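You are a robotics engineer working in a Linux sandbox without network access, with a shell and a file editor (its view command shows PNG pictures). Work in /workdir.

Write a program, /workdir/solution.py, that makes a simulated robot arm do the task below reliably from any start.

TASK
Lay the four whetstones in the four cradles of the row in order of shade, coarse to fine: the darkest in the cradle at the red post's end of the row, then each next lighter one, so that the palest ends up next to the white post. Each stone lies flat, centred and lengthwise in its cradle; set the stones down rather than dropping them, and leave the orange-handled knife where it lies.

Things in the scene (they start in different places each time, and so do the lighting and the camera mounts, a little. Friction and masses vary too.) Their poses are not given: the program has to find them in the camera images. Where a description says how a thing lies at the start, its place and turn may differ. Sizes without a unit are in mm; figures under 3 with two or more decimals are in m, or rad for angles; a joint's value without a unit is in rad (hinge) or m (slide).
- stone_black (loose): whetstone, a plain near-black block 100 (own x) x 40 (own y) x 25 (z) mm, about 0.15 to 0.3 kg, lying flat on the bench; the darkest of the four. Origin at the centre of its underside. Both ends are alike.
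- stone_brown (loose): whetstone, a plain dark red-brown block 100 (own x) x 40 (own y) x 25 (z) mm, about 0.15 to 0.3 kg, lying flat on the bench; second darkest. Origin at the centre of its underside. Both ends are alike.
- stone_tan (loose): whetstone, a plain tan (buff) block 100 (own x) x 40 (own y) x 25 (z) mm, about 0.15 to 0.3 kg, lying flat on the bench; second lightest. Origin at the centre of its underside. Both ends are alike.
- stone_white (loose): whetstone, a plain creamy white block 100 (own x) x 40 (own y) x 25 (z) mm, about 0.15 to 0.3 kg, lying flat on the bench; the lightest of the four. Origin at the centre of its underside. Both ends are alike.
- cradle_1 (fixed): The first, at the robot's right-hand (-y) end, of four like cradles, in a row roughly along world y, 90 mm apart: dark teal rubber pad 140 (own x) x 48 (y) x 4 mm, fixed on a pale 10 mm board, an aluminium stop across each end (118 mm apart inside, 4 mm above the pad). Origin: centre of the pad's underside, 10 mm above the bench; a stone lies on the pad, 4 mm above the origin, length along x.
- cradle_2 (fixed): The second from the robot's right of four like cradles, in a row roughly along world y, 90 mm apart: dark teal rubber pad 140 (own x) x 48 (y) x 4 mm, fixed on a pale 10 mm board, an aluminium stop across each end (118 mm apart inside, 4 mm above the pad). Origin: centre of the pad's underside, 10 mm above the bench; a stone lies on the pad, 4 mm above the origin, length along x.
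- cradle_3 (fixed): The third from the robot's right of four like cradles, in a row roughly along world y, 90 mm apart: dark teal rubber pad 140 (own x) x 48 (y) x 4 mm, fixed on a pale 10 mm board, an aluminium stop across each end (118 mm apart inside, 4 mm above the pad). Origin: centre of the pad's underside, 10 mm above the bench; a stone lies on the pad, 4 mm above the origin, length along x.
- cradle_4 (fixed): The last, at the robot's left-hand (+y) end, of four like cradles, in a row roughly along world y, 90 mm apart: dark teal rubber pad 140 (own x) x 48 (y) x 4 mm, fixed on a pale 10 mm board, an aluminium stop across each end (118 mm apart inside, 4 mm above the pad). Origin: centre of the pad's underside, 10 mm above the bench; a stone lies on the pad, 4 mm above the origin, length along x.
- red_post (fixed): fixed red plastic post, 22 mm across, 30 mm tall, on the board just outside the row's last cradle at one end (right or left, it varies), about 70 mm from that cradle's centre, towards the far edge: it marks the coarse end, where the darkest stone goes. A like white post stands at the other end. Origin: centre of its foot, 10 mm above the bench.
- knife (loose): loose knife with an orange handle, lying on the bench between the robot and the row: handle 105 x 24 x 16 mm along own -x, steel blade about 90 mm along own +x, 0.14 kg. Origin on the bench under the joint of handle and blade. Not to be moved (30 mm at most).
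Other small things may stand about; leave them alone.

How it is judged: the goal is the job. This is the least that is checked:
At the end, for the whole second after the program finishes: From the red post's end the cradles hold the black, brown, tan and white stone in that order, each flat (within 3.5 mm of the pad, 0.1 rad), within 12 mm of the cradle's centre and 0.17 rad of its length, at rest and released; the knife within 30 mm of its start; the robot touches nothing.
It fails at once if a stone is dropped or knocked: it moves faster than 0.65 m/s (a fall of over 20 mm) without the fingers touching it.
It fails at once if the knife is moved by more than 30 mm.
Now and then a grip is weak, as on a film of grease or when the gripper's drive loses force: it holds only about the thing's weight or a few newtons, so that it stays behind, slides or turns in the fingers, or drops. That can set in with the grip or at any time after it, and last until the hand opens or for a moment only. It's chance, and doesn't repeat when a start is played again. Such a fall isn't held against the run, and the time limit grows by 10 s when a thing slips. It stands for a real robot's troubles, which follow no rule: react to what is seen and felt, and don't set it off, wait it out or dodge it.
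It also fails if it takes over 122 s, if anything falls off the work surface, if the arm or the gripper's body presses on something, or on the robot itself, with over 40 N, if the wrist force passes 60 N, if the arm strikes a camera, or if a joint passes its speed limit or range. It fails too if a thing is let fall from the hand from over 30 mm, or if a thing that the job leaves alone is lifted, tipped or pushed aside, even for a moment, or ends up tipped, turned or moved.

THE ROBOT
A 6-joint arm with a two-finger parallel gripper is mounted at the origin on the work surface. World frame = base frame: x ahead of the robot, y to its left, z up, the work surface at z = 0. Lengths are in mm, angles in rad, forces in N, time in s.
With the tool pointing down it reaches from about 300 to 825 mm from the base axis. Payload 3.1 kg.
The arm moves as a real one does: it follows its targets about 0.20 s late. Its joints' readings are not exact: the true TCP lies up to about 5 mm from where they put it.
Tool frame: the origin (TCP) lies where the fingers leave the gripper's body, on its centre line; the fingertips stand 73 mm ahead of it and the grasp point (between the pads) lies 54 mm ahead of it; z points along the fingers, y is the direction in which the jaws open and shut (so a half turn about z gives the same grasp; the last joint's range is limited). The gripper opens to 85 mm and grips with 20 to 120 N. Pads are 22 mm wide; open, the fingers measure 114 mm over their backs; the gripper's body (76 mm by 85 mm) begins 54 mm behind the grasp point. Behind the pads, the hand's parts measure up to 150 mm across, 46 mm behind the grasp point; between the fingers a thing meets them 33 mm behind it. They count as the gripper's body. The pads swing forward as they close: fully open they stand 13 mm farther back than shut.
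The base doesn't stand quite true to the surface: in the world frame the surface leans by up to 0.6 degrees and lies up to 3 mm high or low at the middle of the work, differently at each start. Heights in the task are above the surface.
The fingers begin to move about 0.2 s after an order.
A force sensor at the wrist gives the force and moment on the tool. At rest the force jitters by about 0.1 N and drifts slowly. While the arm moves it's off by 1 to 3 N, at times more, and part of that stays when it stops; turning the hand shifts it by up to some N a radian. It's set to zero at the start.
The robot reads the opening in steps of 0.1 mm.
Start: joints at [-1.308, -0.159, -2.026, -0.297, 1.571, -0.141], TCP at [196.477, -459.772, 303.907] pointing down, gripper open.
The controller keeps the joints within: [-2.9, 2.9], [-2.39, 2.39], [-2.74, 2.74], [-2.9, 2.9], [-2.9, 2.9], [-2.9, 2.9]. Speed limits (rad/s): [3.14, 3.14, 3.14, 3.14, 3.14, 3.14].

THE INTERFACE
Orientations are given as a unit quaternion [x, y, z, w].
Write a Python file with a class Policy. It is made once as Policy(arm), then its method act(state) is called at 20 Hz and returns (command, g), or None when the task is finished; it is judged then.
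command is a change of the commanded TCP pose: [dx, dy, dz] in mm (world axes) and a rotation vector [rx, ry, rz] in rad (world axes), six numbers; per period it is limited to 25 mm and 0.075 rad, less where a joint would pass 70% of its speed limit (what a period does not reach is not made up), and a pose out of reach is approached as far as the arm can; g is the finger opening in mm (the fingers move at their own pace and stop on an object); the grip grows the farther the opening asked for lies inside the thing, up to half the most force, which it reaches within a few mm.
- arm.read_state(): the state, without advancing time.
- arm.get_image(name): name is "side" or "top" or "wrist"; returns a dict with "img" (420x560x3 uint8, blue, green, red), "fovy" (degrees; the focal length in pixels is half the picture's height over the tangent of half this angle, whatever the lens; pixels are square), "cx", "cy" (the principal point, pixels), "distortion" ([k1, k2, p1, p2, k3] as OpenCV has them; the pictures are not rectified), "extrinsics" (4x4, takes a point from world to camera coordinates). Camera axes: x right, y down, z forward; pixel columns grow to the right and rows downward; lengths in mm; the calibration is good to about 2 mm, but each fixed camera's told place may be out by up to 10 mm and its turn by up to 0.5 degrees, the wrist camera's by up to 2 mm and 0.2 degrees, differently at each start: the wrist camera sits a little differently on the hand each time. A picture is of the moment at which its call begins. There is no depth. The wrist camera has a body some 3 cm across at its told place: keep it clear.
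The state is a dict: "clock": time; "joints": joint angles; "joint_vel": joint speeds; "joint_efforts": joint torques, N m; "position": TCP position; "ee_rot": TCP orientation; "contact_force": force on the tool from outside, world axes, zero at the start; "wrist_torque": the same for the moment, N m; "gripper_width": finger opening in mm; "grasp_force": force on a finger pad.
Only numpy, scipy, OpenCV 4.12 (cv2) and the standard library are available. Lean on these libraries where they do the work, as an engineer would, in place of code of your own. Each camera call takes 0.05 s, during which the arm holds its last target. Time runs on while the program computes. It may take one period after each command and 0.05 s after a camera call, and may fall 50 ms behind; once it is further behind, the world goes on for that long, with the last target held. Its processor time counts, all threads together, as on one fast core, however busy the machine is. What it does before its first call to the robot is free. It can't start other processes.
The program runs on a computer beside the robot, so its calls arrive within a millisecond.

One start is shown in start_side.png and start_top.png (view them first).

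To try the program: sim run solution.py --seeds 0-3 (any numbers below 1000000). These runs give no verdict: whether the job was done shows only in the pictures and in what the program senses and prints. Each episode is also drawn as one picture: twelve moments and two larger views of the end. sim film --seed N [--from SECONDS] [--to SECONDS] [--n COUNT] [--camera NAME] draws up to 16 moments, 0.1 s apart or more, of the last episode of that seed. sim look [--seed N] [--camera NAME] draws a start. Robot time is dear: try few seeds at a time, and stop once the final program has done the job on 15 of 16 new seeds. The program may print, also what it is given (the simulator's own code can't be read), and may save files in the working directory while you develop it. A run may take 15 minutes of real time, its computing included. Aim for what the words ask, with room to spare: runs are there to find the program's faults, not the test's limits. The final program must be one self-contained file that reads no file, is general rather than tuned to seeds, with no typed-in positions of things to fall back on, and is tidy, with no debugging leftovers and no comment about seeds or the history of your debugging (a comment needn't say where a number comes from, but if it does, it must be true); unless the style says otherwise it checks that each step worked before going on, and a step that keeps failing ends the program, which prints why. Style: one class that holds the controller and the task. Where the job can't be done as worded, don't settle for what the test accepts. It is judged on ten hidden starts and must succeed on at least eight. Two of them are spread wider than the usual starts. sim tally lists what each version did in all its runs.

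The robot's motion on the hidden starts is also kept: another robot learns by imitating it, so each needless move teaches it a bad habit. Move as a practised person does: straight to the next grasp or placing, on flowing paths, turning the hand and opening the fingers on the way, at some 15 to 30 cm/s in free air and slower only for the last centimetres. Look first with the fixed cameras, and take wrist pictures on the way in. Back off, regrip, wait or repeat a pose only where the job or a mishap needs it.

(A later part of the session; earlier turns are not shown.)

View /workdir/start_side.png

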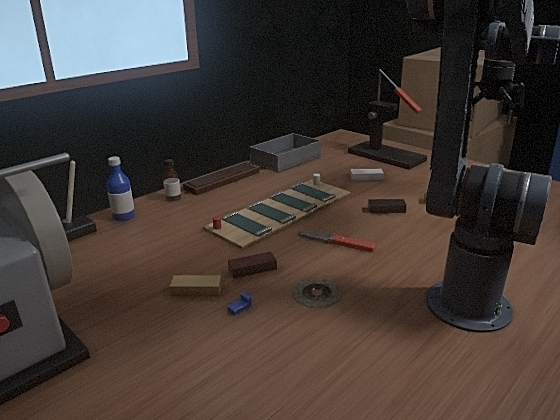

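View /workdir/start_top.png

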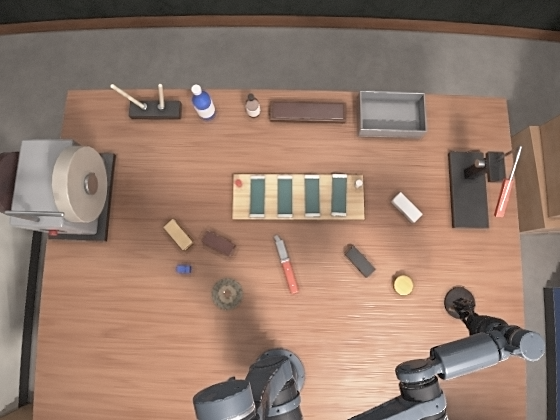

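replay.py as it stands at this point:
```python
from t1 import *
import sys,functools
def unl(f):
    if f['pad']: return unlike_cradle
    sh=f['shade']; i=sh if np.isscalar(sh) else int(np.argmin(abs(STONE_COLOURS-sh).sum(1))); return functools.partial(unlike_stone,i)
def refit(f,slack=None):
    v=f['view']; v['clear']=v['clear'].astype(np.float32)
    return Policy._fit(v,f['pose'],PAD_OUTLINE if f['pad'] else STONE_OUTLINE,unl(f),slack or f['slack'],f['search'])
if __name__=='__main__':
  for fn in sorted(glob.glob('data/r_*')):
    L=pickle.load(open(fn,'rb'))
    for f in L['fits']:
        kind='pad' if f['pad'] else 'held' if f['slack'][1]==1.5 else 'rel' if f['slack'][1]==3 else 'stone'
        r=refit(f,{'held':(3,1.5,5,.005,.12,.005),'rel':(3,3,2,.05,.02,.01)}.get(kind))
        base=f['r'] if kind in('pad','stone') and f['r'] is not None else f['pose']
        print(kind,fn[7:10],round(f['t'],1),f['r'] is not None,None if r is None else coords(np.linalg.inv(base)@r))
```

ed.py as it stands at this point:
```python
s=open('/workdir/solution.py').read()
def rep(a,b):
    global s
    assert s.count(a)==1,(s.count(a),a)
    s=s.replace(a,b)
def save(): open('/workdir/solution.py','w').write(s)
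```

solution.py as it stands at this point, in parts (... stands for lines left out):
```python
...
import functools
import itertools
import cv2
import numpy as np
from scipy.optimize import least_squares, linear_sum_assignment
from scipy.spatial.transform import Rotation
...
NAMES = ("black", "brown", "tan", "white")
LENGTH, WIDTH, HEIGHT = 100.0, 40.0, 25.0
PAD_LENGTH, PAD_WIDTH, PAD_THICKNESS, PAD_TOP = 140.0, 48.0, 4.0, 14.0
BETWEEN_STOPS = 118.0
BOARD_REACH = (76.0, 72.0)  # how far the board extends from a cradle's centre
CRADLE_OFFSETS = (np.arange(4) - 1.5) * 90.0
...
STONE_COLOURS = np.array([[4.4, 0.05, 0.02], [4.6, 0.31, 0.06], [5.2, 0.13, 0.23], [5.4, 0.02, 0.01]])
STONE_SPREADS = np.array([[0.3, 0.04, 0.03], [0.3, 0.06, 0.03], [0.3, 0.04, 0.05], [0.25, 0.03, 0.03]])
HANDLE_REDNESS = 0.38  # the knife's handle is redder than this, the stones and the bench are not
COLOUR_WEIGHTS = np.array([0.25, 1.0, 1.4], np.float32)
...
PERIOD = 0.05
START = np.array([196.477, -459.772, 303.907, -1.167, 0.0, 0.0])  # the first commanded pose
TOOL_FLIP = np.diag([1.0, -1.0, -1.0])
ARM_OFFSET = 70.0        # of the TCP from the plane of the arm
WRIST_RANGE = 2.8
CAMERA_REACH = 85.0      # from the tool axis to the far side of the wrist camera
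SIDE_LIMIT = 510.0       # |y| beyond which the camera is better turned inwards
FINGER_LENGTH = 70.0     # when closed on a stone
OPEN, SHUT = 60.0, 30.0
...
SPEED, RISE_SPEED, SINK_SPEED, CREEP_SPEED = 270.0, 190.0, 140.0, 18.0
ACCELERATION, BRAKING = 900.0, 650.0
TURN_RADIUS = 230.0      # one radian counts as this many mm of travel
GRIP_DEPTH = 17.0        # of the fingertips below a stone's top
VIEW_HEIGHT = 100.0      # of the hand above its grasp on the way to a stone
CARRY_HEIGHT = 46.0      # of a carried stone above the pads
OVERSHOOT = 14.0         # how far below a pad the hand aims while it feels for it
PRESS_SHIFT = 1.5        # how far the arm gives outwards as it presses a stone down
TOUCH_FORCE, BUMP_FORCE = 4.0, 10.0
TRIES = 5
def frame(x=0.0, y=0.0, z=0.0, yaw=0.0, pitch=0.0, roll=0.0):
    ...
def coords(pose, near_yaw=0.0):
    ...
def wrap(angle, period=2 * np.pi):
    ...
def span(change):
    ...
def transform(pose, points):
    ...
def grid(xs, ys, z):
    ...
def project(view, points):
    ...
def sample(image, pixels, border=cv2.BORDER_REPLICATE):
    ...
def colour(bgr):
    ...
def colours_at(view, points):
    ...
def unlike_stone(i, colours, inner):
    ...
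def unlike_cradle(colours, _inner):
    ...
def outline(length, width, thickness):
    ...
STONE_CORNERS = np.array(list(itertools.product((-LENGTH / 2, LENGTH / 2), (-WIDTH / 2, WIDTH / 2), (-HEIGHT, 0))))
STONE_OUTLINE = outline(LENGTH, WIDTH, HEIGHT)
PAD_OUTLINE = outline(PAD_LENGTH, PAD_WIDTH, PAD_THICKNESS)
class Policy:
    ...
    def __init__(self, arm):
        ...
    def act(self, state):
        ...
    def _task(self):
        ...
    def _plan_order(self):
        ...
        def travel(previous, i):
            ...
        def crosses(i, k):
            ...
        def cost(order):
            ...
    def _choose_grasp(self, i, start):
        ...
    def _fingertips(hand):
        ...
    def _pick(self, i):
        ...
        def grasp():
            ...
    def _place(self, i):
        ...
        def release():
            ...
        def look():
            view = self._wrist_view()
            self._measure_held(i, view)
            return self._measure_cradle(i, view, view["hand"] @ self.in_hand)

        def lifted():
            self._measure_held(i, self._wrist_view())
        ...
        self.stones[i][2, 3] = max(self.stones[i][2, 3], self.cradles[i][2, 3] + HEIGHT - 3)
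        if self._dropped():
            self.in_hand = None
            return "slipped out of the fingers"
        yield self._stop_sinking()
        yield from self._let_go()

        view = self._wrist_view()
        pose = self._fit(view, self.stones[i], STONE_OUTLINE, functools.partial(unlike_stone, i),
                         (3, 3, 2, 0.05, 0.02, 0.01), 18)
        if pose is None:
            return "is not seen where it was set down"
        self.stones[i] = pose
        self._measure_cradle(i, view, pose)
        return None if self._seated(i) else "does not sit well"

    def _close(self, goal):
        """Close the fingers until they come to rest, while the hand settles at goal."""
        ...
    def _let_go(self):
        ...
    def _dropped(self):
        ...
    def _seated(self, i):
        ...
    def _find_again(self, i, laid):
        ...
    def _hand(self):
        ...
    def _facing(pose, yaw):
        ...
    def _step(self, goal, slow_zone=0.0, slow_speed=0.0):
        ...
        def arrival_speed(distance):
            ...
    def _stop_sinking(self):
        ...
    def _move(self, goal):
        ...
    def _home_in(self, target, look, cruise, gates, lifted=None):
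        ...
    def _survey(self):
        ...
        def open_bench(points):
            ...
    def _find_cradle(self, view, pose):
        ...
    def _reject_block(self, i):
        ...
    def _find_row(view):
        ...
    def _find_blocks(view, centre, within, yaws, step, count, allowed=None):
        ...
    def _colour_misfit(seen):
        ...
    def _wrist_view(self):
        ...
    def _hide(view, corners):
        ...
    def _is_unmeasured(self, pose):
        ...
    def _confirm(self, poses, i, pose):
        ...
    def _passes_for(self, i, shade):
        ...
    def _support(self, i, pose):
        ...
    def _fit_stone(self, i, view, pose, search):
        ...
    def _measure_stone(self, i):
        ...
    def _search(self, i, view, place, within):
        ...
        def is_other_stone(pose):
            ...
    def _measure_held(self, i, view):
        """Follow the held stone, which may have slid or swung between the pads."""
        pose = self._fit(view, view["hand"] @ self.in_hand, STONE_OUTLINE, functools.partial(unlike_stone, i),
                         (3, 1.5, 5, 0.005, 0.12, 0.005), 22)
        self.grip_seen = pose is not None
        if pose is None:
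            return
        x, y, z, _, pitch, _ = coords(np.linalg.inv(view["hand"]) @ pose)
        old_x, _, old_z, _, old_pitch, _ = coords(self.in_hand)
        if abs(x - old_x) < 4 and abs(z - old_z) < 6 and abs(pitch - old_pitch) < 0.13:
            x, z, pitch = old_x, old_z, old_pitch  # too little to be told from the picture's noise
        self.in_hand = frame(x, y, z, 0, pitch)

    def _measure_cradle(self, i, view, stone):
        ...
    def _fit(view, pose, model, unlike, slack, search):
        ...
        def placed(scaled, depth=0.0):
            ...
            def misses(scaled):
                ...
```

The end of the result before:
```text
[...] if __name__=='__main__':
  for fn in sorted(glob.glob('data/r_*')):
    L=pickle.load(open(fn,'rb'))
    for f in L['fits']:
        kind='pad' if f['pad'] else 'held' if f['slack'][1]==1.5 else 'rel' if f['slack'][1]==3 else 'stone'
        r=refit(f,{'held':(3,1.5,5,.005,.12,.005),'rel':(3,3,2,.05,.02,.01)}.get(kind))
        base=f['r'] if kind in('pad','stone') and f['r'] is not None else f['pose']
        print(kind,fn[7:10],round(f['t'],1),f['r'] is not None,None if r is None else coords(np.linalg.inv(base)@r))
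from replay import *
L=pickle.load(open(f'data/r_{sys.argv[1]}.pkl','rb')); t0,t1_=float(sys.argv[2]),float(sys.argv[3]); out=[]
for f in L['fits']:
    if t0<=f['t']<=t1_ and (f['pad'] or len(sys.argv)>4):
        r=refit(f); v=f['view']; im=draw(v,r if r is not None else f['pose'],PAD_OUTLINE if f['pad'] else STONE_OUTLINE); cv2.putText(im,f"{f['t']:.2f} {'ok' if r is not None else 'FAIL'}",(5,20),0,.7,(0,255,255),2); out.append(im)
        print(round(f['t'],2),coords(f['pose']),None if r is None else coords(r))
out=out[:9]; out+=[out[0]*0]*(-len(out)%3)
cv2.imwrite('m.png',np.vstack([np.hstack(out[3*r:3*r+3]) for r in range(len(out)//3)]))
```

```bash
cd /workdir && cat > t20.py <<'E'
from replay import *
np.set_printoptions(precision=2,suppress=True,linewidth=200)
S=(3,1.5,5,.005,.12,.005)
res={k:[] for k in (6,8,10,22)}
for fn in sorted(glob.glob('data/r_*'))+sorted(glob.glob('old/r_*')):
    try: L=pickle.load(open(fn,'rb'))
    except Exception as e: continue
    prev=None
    for f in L['fits']:
        if f['pad'] or f['slack'][1]!=1.5 or 'hand' not in f['view']: 
            if not f['pad']: prev=None
            continue
        v=f['view']; v['clear']=v['clear'].astype(np.float32)
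        ih=coords(np.linalg.inv(v['hand'])@f['pose'])
        if prev is None: prev=ih.copy()
        p=v['hand']@frame(prev[0],ih[1],prev[2],0,prev[4])
        row=[]
        for k in res:
            r=Policy._fit(v,p,STONE_OUTLINE,unl(f),S,k)
            d=None if r is None else (coords(np.linalg.inv(v['hand'])@r)-prev)[[0,2,4]]
            res[k].append(d); row.append(d)
        if any(d is None or abs(d[0])>3 or abs(d[1])>4.5 or abs(d[2])>.09 for d in row): print(fn[:14],round(f['t'],1),f['shade'] if np.isscalar(f['shade']) else '',*row)
for k,v in res.items():
    a=np.array([d for d in v if d is not None]); print(k,len(v),len(a),a.std(0),abs(a).max(0))
E
python3 t20.py
```

```text
data/r_2026780 9.2 0 None None None [  1.19 -17.96   0.09]
data/r_2094317 9.6 1 [ 0.07 -1.18  0.09] [-0.29 -0.75  0.11] [-0.25 -0.76  0.11] [ 0.03 -1.09  0.09]
data/r_2094317 17.4 2 [0.56 0.86 0.01] [0.55 0.88 0.01] [0.55 0.87 0.01] [ 4.64  3.74 -0.27]
data/r_2094317 18.4 2 [0.69 0.38 0.06] [0.18 1.15 0.1 ] [0.23 1.16 0.09] [0.66 0.58 0.07]
data/r_2094317 22.4 0 None [ -0.65 -15.84   0.01] [ -0.88 -17.76  -0.  ] [ -1.23 -18.54   0.01]
data/r_3266026 23.7 1 [ 1.07 -1.34 -0.11] [ 0.88 -0.59 -0.09] [ 0.91 -0.76 -0.09] [ 0.88 -0.69 -0.09]
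data/r_8936042 16.7 1 [-1.79 -2.51  0.02] [-1.8  -2.51  0.02] [-1.6  -2.54  0.02] [-0.25 -1.01  0.11]
old/r_32660264 22.9  None None None [  0.28 -19.24   0.12]
old/r_32660264 31.4  None [  0.24 -14.52  -0.07] [  0.34 -14.85  -0.08] [  0.26 -14.48  -0.07]
old/r_32660264 37.0  [ 0.37 -1.25 -0.14] None None None
old/r_33873928 17.7  [-0.27  0.93  0.1 ] [-0.12  0.7   0.1 ] [-0.17  0.71  0.1 ] [-0.18  0.5   0.09]
old/r_33873928 22.2  [ -0.35 -14.21   0.  ] [ -0.38 -14.27   0.01] [ -0.39 -14.34   0.  ] [ -0.55 -14.1    0.01]
6 188 184 [0.64 1.58 0.04] [ 1.93 14.21  0.14]
8 188 185 [0.65 2.18 0.04] [ 1.88 15.84  0.11]
10 188 185 [0.66 2.27 0.03] [ 1.93 17.76  0.11]
22 188 187 [0.7  2.93 0.04] [ 4.64 19.24  0.27]
```

```bash
cd /workdir && cat > e.py <<'E'
from ed import *
rep('''        pose = self._fit(view, view["hand"] @ self.in_hand, STONE_OUTLINE, functools.partial(unlike_stone, i),
                         (3, 1.5, 5, 0.005, 0.12, 0.005), 22)
        self.grip_seen = pose is not None
''','''        for search in (8, 22):  # close by first, since a wide search can take a shadow for an edge
            pose = self._fit(view, view["hand"] @ self.in_hand, STONE_OUTLINE, functools.partial(unlike_stone, i),
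                             (3, 1.5, 5, 0.005, 0.12, 0.005), search)
            if pose is not None:
                break
        self.grip_seen = pose is not None
''')
rep('''        view = self._wrist_view()
        pose = self._fit(view, self.stones[i], STONE_OUTLINE, functools.partial(unlike_stone, i),
                         (3, 3, 2, 0.05, 0.02, 0.01), 18)
        if pose is None:
            return "is not seen where it was set down"
''','''        for search in (18, 9):
            view = self._wrist_view()
            pose = self._fit(view, self.stones[i], STONE_OUTLINE, functools.partial(unlike_stone, i),
                             (3, 3, 2, 0.05, 0.02, 0.01), search)
            if pose is not None:
                break
        else:
            return "is not seen where it was set down"
''')
save()
E
python3 e.py && awk 'length>120' solution.py; md5sum solution.py; sim run solution.py --seeds 2000-2003
```

```text
ce92b6874348d58a01a058f6727e09c4  solution.py
seed 2000: ran (28.32 s, 0.28 s of it while the program computed)
  peaks (forces smoothed over 0.04 s; joint_speed as a share of its limit): {'wrist_N': 8.2, 'joint_speed': 0.5}
  printed:
    The black stone slipped out of the fingers.
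    All four stones lie in their cradles.
seed 2001: ran (25.58 s, 0.28 s of it while the program computed)
  peaks (forces smoothed over 0.04 s; joint_speed as a share of its limit): {'wrist_N': 9.13, 'joint_speed': 0.33}
  printed:
    All four stones lie in their cradles.
seed 2002: ran (25.83 s, 0.28 s of it while the program computed)
  peaks (forces smoothed over 0.04 s; joint_speed as a share of its limit): {'wrist_N': 7.01, 'joint_speed': 0.49}
  printed:
    All four stones lie in their cradles.
seed 2003: ran (26.64 s, 0.24 s of it while the program computed)
  peaks (forces smoothed over 0.04 s; joint_speed as a share of its limit): {'wrist_N': 10.91, 'joint_speed': 0.42}
  printed:
    All four stones lie in their cradles.
seed 2000 drawn, picture: /workdir/pics/film_29_2000.png
seed 2001 drawn, picture: /workdir/pics/film_29_2001.png
seed 2002 drawn, picture: /workdir/pics/film_29_2002.png
seed 2003 drawn, picture: /workdir/pics/film_29_2003.png
4 run
```

View /workdir/pics/film_29_2000.png

```bash
cd /workdir && sim run solution.py --seeds 2004-2007
```

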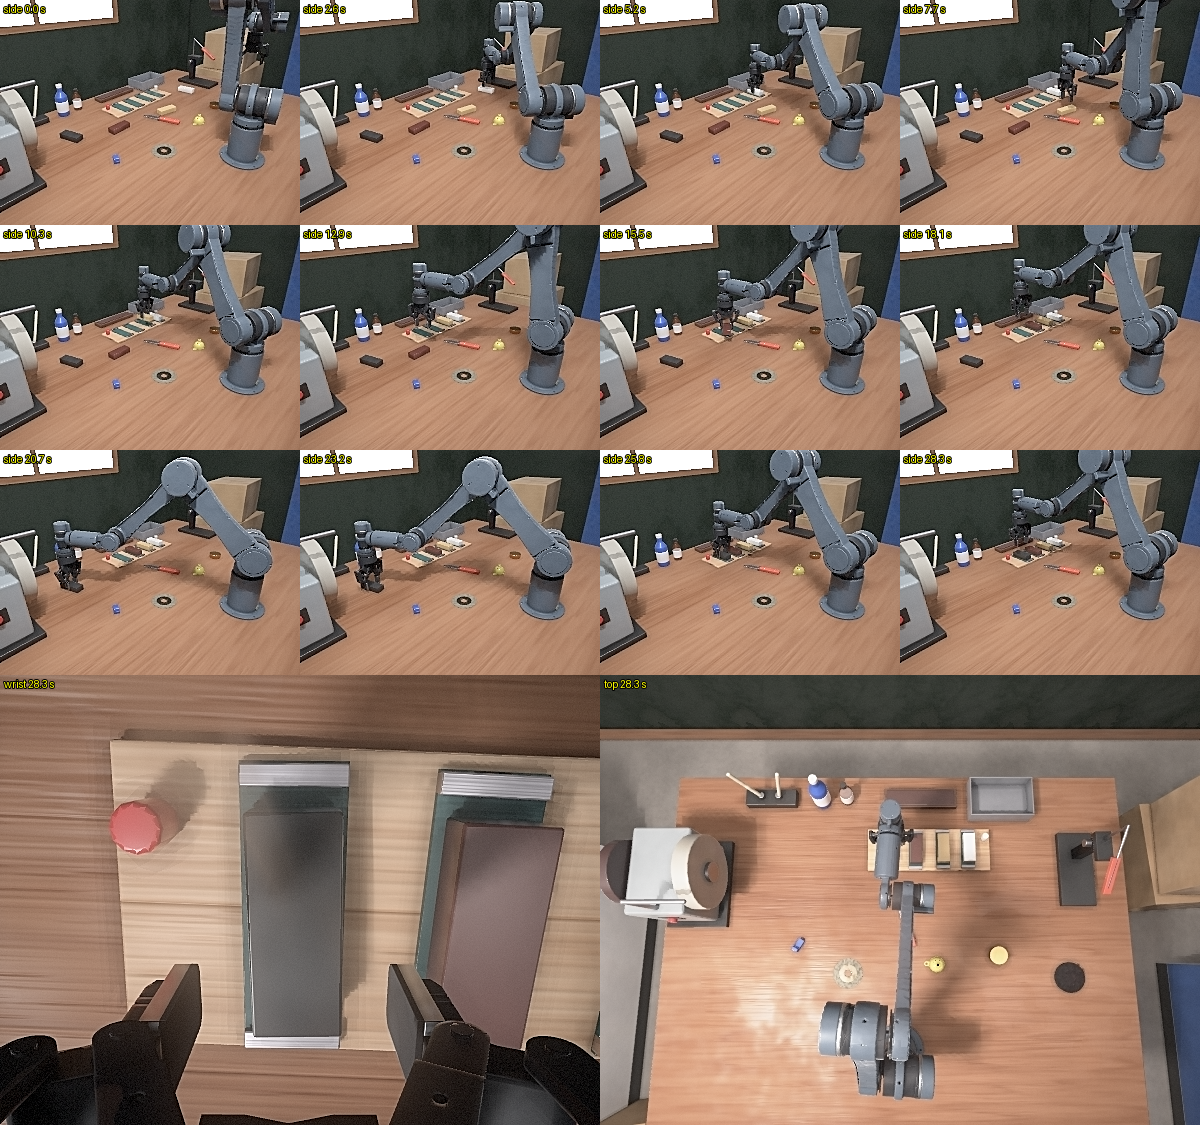

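```text
seed 2004: ran (26.3 s, 0.25 s of it while the program computed)
  peaks (forces smoothed over 0.04 s; joint_speed as a share of its limit): {'wrist_N': 12.77, 'joint_speed': 0.46}
  printed:
    All four stones lie in their cradles.
seed 2005: ran (25.98 s, 0.23 s of it while the program computed)
  peaks (forces smoothed over 0.04 s; joint_speed as a share of its limit): {'wrist_N': 9.83, 'joint_speed': 0.47}
  printed:
    All four stones lie in their cradles.
seed 2006: ran (25.66 s, 0.21 s of it while the program computed)
  peaks (forces smoothed over 0.04 s; joint_speed as a share of its limit): {'wrist_N': 9.51, 'joint_speed': 0.51}
  printed:
    All four stones lie in their cradles.
seed 2007: ran (28.13 s, 0.28 s of it while the program computed)
  peaks (forces smoothed over 0.04 s; joint_speed as a share of its limit): {'wrist_N': 7.3, 'joint_speed': 0.36}
  printed:
    The black stone slipped out of the fingers.
    All four stones lie in their cradles.
seed 2004 drawn, picture: /workdir/pics/film_33_2004.png
seed 2005 drawn, picture: /workdir/pics/film_33_2005.png
seed 2006 drawn, picture: /workdir/pics/film_33_2006.png
seed 2007 drawn, picture: /workdir/pics/film_33_2007.png
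4 run
```

```bash
cd /workdir && sim run solution.py --seeds 2008-2011
```

```text
seed 2008: ran (24.88 s, 0.23 s of it while the program computed)
  peaks (forces smoothed over 0.04 s; joint_speed as a share of its limit): {'wrist_N': 10.29, 'joint_speed': 0.46}
  printed:
    All four stones lie in their cradles.
seed 2009: ran (25.32 s, 0.23 s of it while the program computed)
  peaks (forces smoothed over 0.04 s; joint_speed as a share of its limit): {'wrist_N': 8.19, 'joint_speed': 0.43}
  printed:
    All four stones lie in their cradles.
seed 2010: ran (24.53 s, 0.23 s of it while the program computed)
  peaks (forces smoothed over 0.04 s; joint_speed as a share of its limit): {'wrist_N': 12.81, 'joint_speed': 0.29}
  printed:
    All four stones lie in their cradles.
seed 2011: ran (26.11 s, 0.26 s of it while the program computed)
  peaks (forces smoothed over 0.04 s; joint_speed as a share of its limit): {'wrist_N': 10.99, 'joint_speed': 0.47}
  printed:
    All four stones lie in their cradles.
seed 2008 drawn, picture: /workdir/pics/film_37_2008.png
seed 2009 drawn, picture: /workdir/pics/film_37_2009.png
seed 2010 drawn, picture: /workdir/pics/film_37_2010.png
seed 2011 drawn, picture: /workdir/pics/film_37_2011.png
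4 run
```

```bash
cd /workdir && sim run solution.py --seeds 2012-2015; python3 - <<'E'
import cv2,glob,numpy as np
for n,rng in enumerate((range(2000,2008),range(2008,2016))):
    t=[]
    for s in rng:
        im=cv2.imread(glob.glob(f'pics/film_*_{s}.png')[0]); w=cv2.resize(im[675:,:600],(400,300)); top=cv2.resize(im[675+80:675+305,600+130:600+470],(453,300),interpolation=cv2.INTER_CUBIC)
        r=np.hstack([w,top]); cv2.putText(r,str(s),(410,25),0,.8,(0,255,255),2); t.append(r)
    cv2.imwrite(f'end{n}.png',np.vstack([np.hstack(t[2*i:2*i+2]) for i in range(4)]))
E
```

```text
seed 2012: ran (30.08 s, 0.23 s of it while the program computed)
  peaks (forces smoothed over 0.04 s; joint_speed as a share of its limit): {'wrist_N': 13.2, 'joint_speed': 0.47}
  printed:
    The tan stone slipped out of the fingers.
    All four stones lie in their cradles.
seed 2013: ran (27.89 s, 0.24 s of it while the program computed)
  peaks (forces smoothed over 0.04 s; joint_speed as a share of its limit): {'wrist_N': 7.14, 'joint_speed': 0.28}
  printed:
    The tan stone slipped out of the fingers.
    All four stones lie in their cradles.
seed 2014: ran (25.87 s, 0.28 s of it while the program computed)
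  peaks (forces smoothed over 0.04 s; joint_speed as a share of its limit): {'wrist_N': 10.43, 'joint_speed': 0.48}
  printed:
    All four stones lie in their cradles.
seed 2015: ran (24.02 s, 0.23 s of it while the program computed)
  peaks (forces smoothed over 0.04 s; joint_speed as a share of its limit): {'wrist_N': 10.29, 'joint_speed': 0.46}
  printed:
    All four stones lie in their cradles.
seed 2012 drawn, picture: /workdir/pics/film_41_2012.png
seed 2013 drawn, picture: /workdir/pics/film_41_2013.png
seed 2014 drawn, picture: /workdir/pics/film_41_2014.png
seed 2015 drawn, picture: /workdir/pics/film_41_2015.png
4 run
```

View /workdir/end0.png

View /workdir/end1.png

```bash
cd /workdir && sim tally; md5sum solution.py; grep -n -i -E "seed|debug|open\(|pickle" solution.py
```

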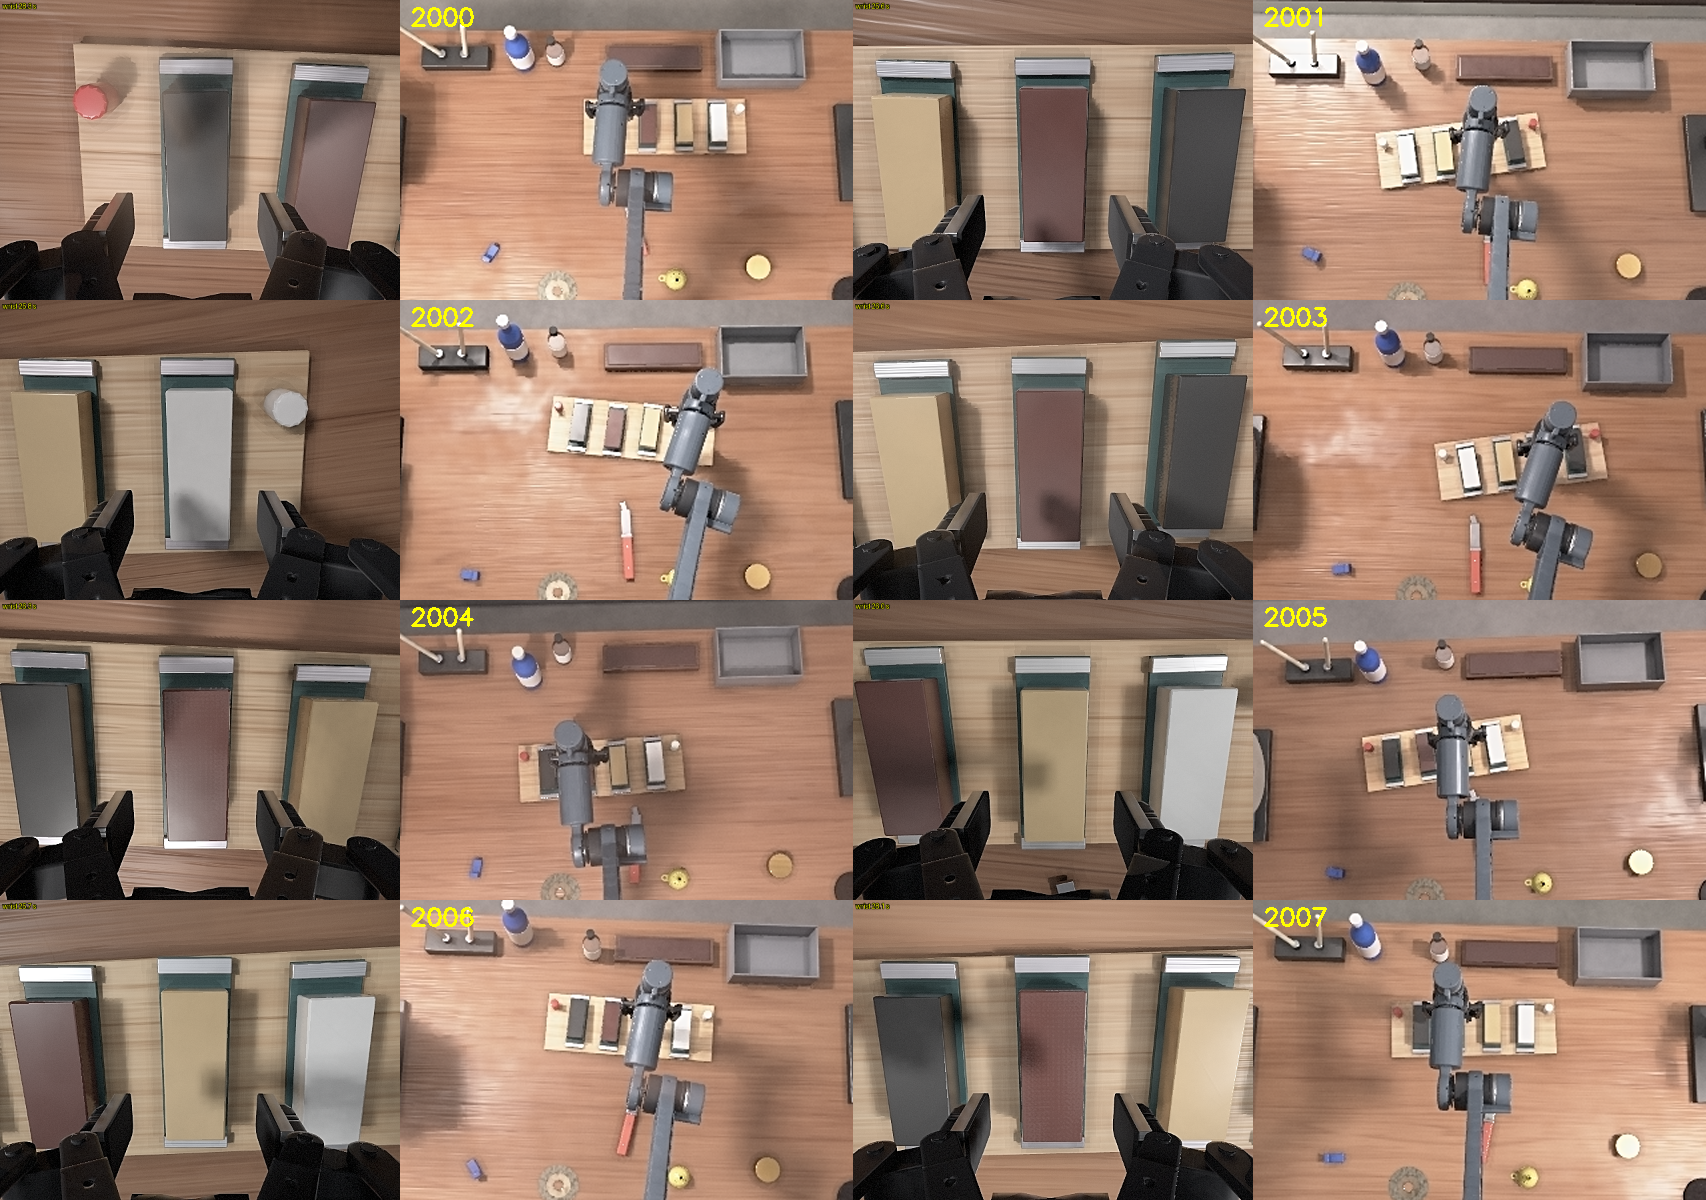

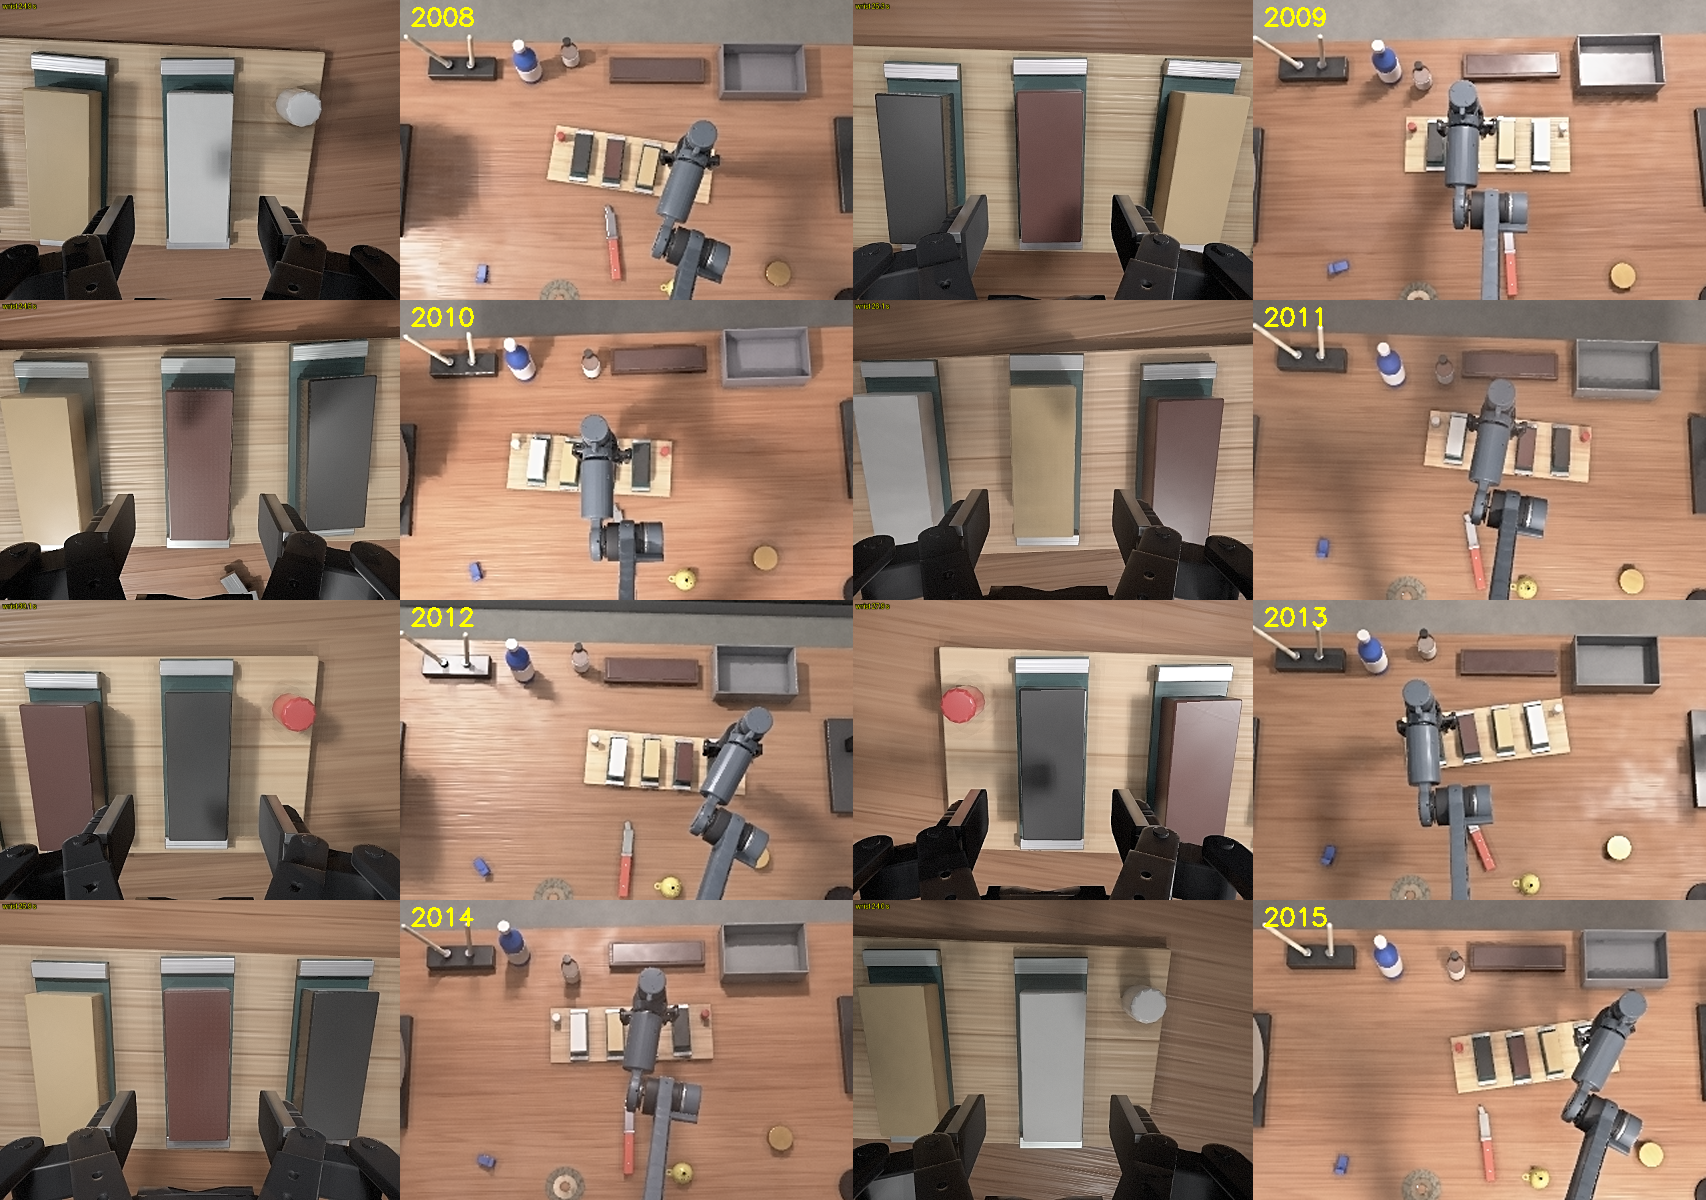

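```text
versions 1-1: 2 runs
version 2, probe2.py: 2 runs, on seeds 15,19; peak wrist force 3 N, highest fall 0 mm, largest shift of a thing to be left alone 0 mm
version 3, dev.py: 1 runs, on seeds 0; peak wrist force 8 N, highest fall 1 mm, largest shift of a thing to be left alone 0 mm
version 4, dev.py: 4 runs, on seeds 1-4; peak wrist force 29 N, highest fall 1 mm, largest shift of a thing to be left alone 0 mm
version 5, dev.py: 4 runs, on seeds 1,19-20,39; peak wrist force 13 N, highest fall 0 mm, largest shift of a thing to be left alone 0 mm
version 6, devi.py: 2 runs, on seeds 5-6; peak wrist force 16 N, highest fall 1 mm, largest shift of a thing to be left alone 0 mm
version 7, devi.py: 1 runs, on seeds 17; peak wrist force 13 N, highest fall 0 mm, largest shift of a thing to be left alone 0 mm
version 8, dev.py: 2 runs, on seeds 15,41; peak wrist force 14 N, highest fall 0 mm, largest shift of a thing to be left alone 0 mm
version 9, devi.py: 1 runs, on seeds 17; peak wrist force 43 N, highest fall 0 mm, largest shift of a thing to be left alone 0 mm
version 10, dev.py: 1 runs, on seeds 41; peak wrist force 8 N, highest fall 0 mm, largest shift of a thing to be left alone 0 mm
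version 11, solution.py: 4 runs, on seeds 1000-1003; peak wrist force 13 N, highest fall 1 mm, largest shift of a thing to be left alone 0 mm
version 12, dev.py: 1 runs, on seeds 1001; peak wrist force 10 N, highest fall 1 mm, largest shift of a thing to be left alone 0 mm
version 13, solution.py as it stands: 16 runs, on seeds 2000-2015; peak wrist force 13 N, highest fall 5 mm, largest shift of a thing to be left alone 0 mm
ce92b6874348d58a01a058f6727e09c4  solution.py
```

```bash
cd /workdir && python3 - <<'E'
import cv2,glob,numpy as np
a=cv2.imread(glob.glob('pics/film_*_2002.png')[0]); b=cv2.imread(glob.glob('pics/film_*_2012.png')[0])
z=lambda x:cv2.resize(x,(600,450),interpolation=cv2.INTER_CUBIC)
cv2.imwrite('m.png',np.vstack([np.hstack([z(a[40:160,40:200]),z(a[490:610,940:1100])]),b[:675]]))
E
```

View /workdir/m.png

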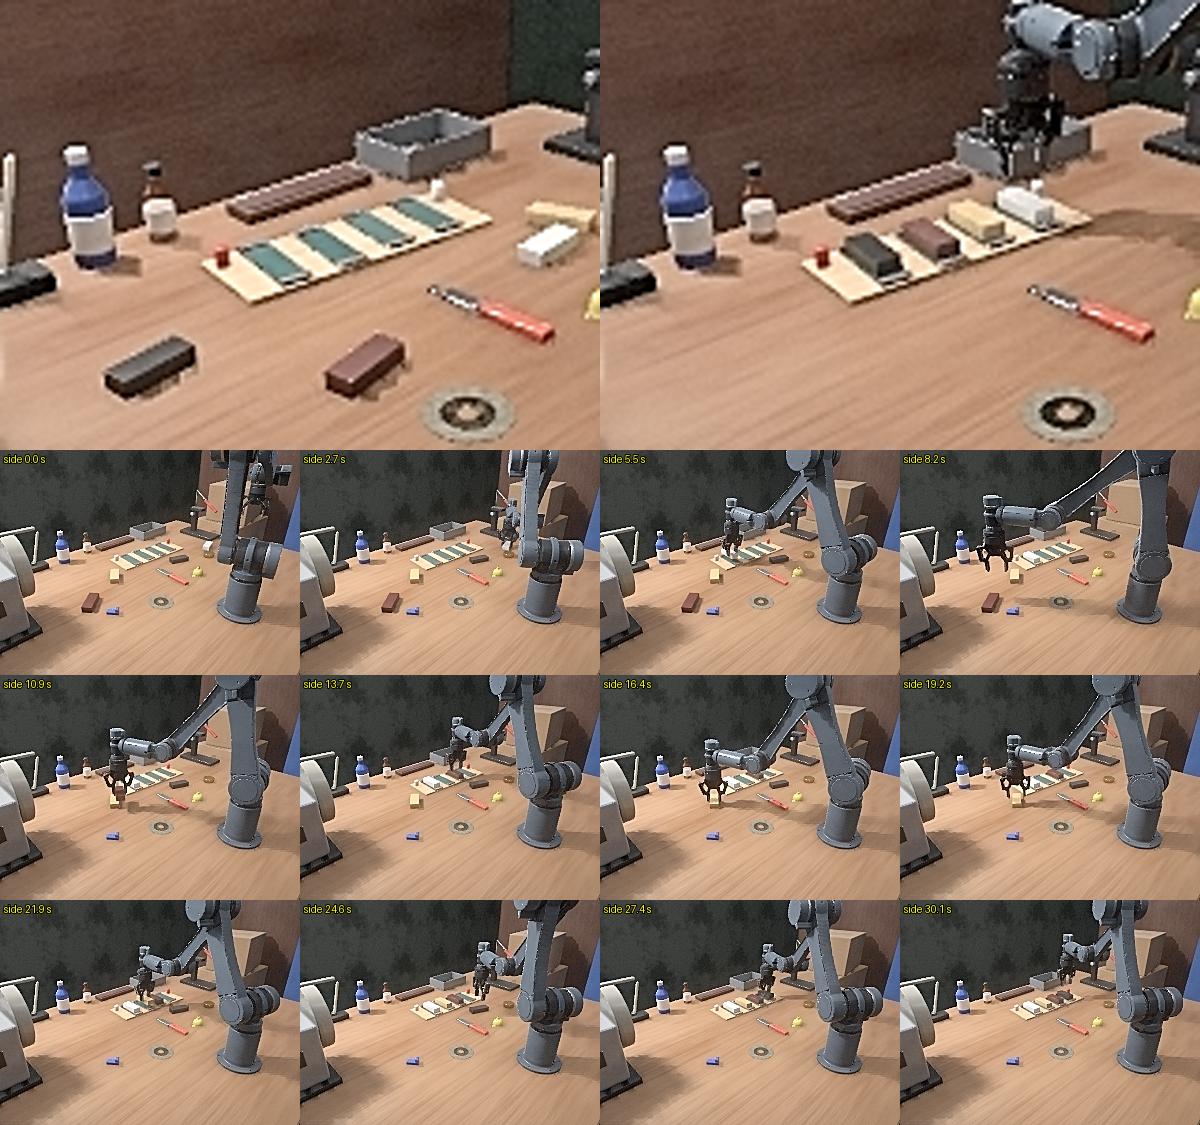

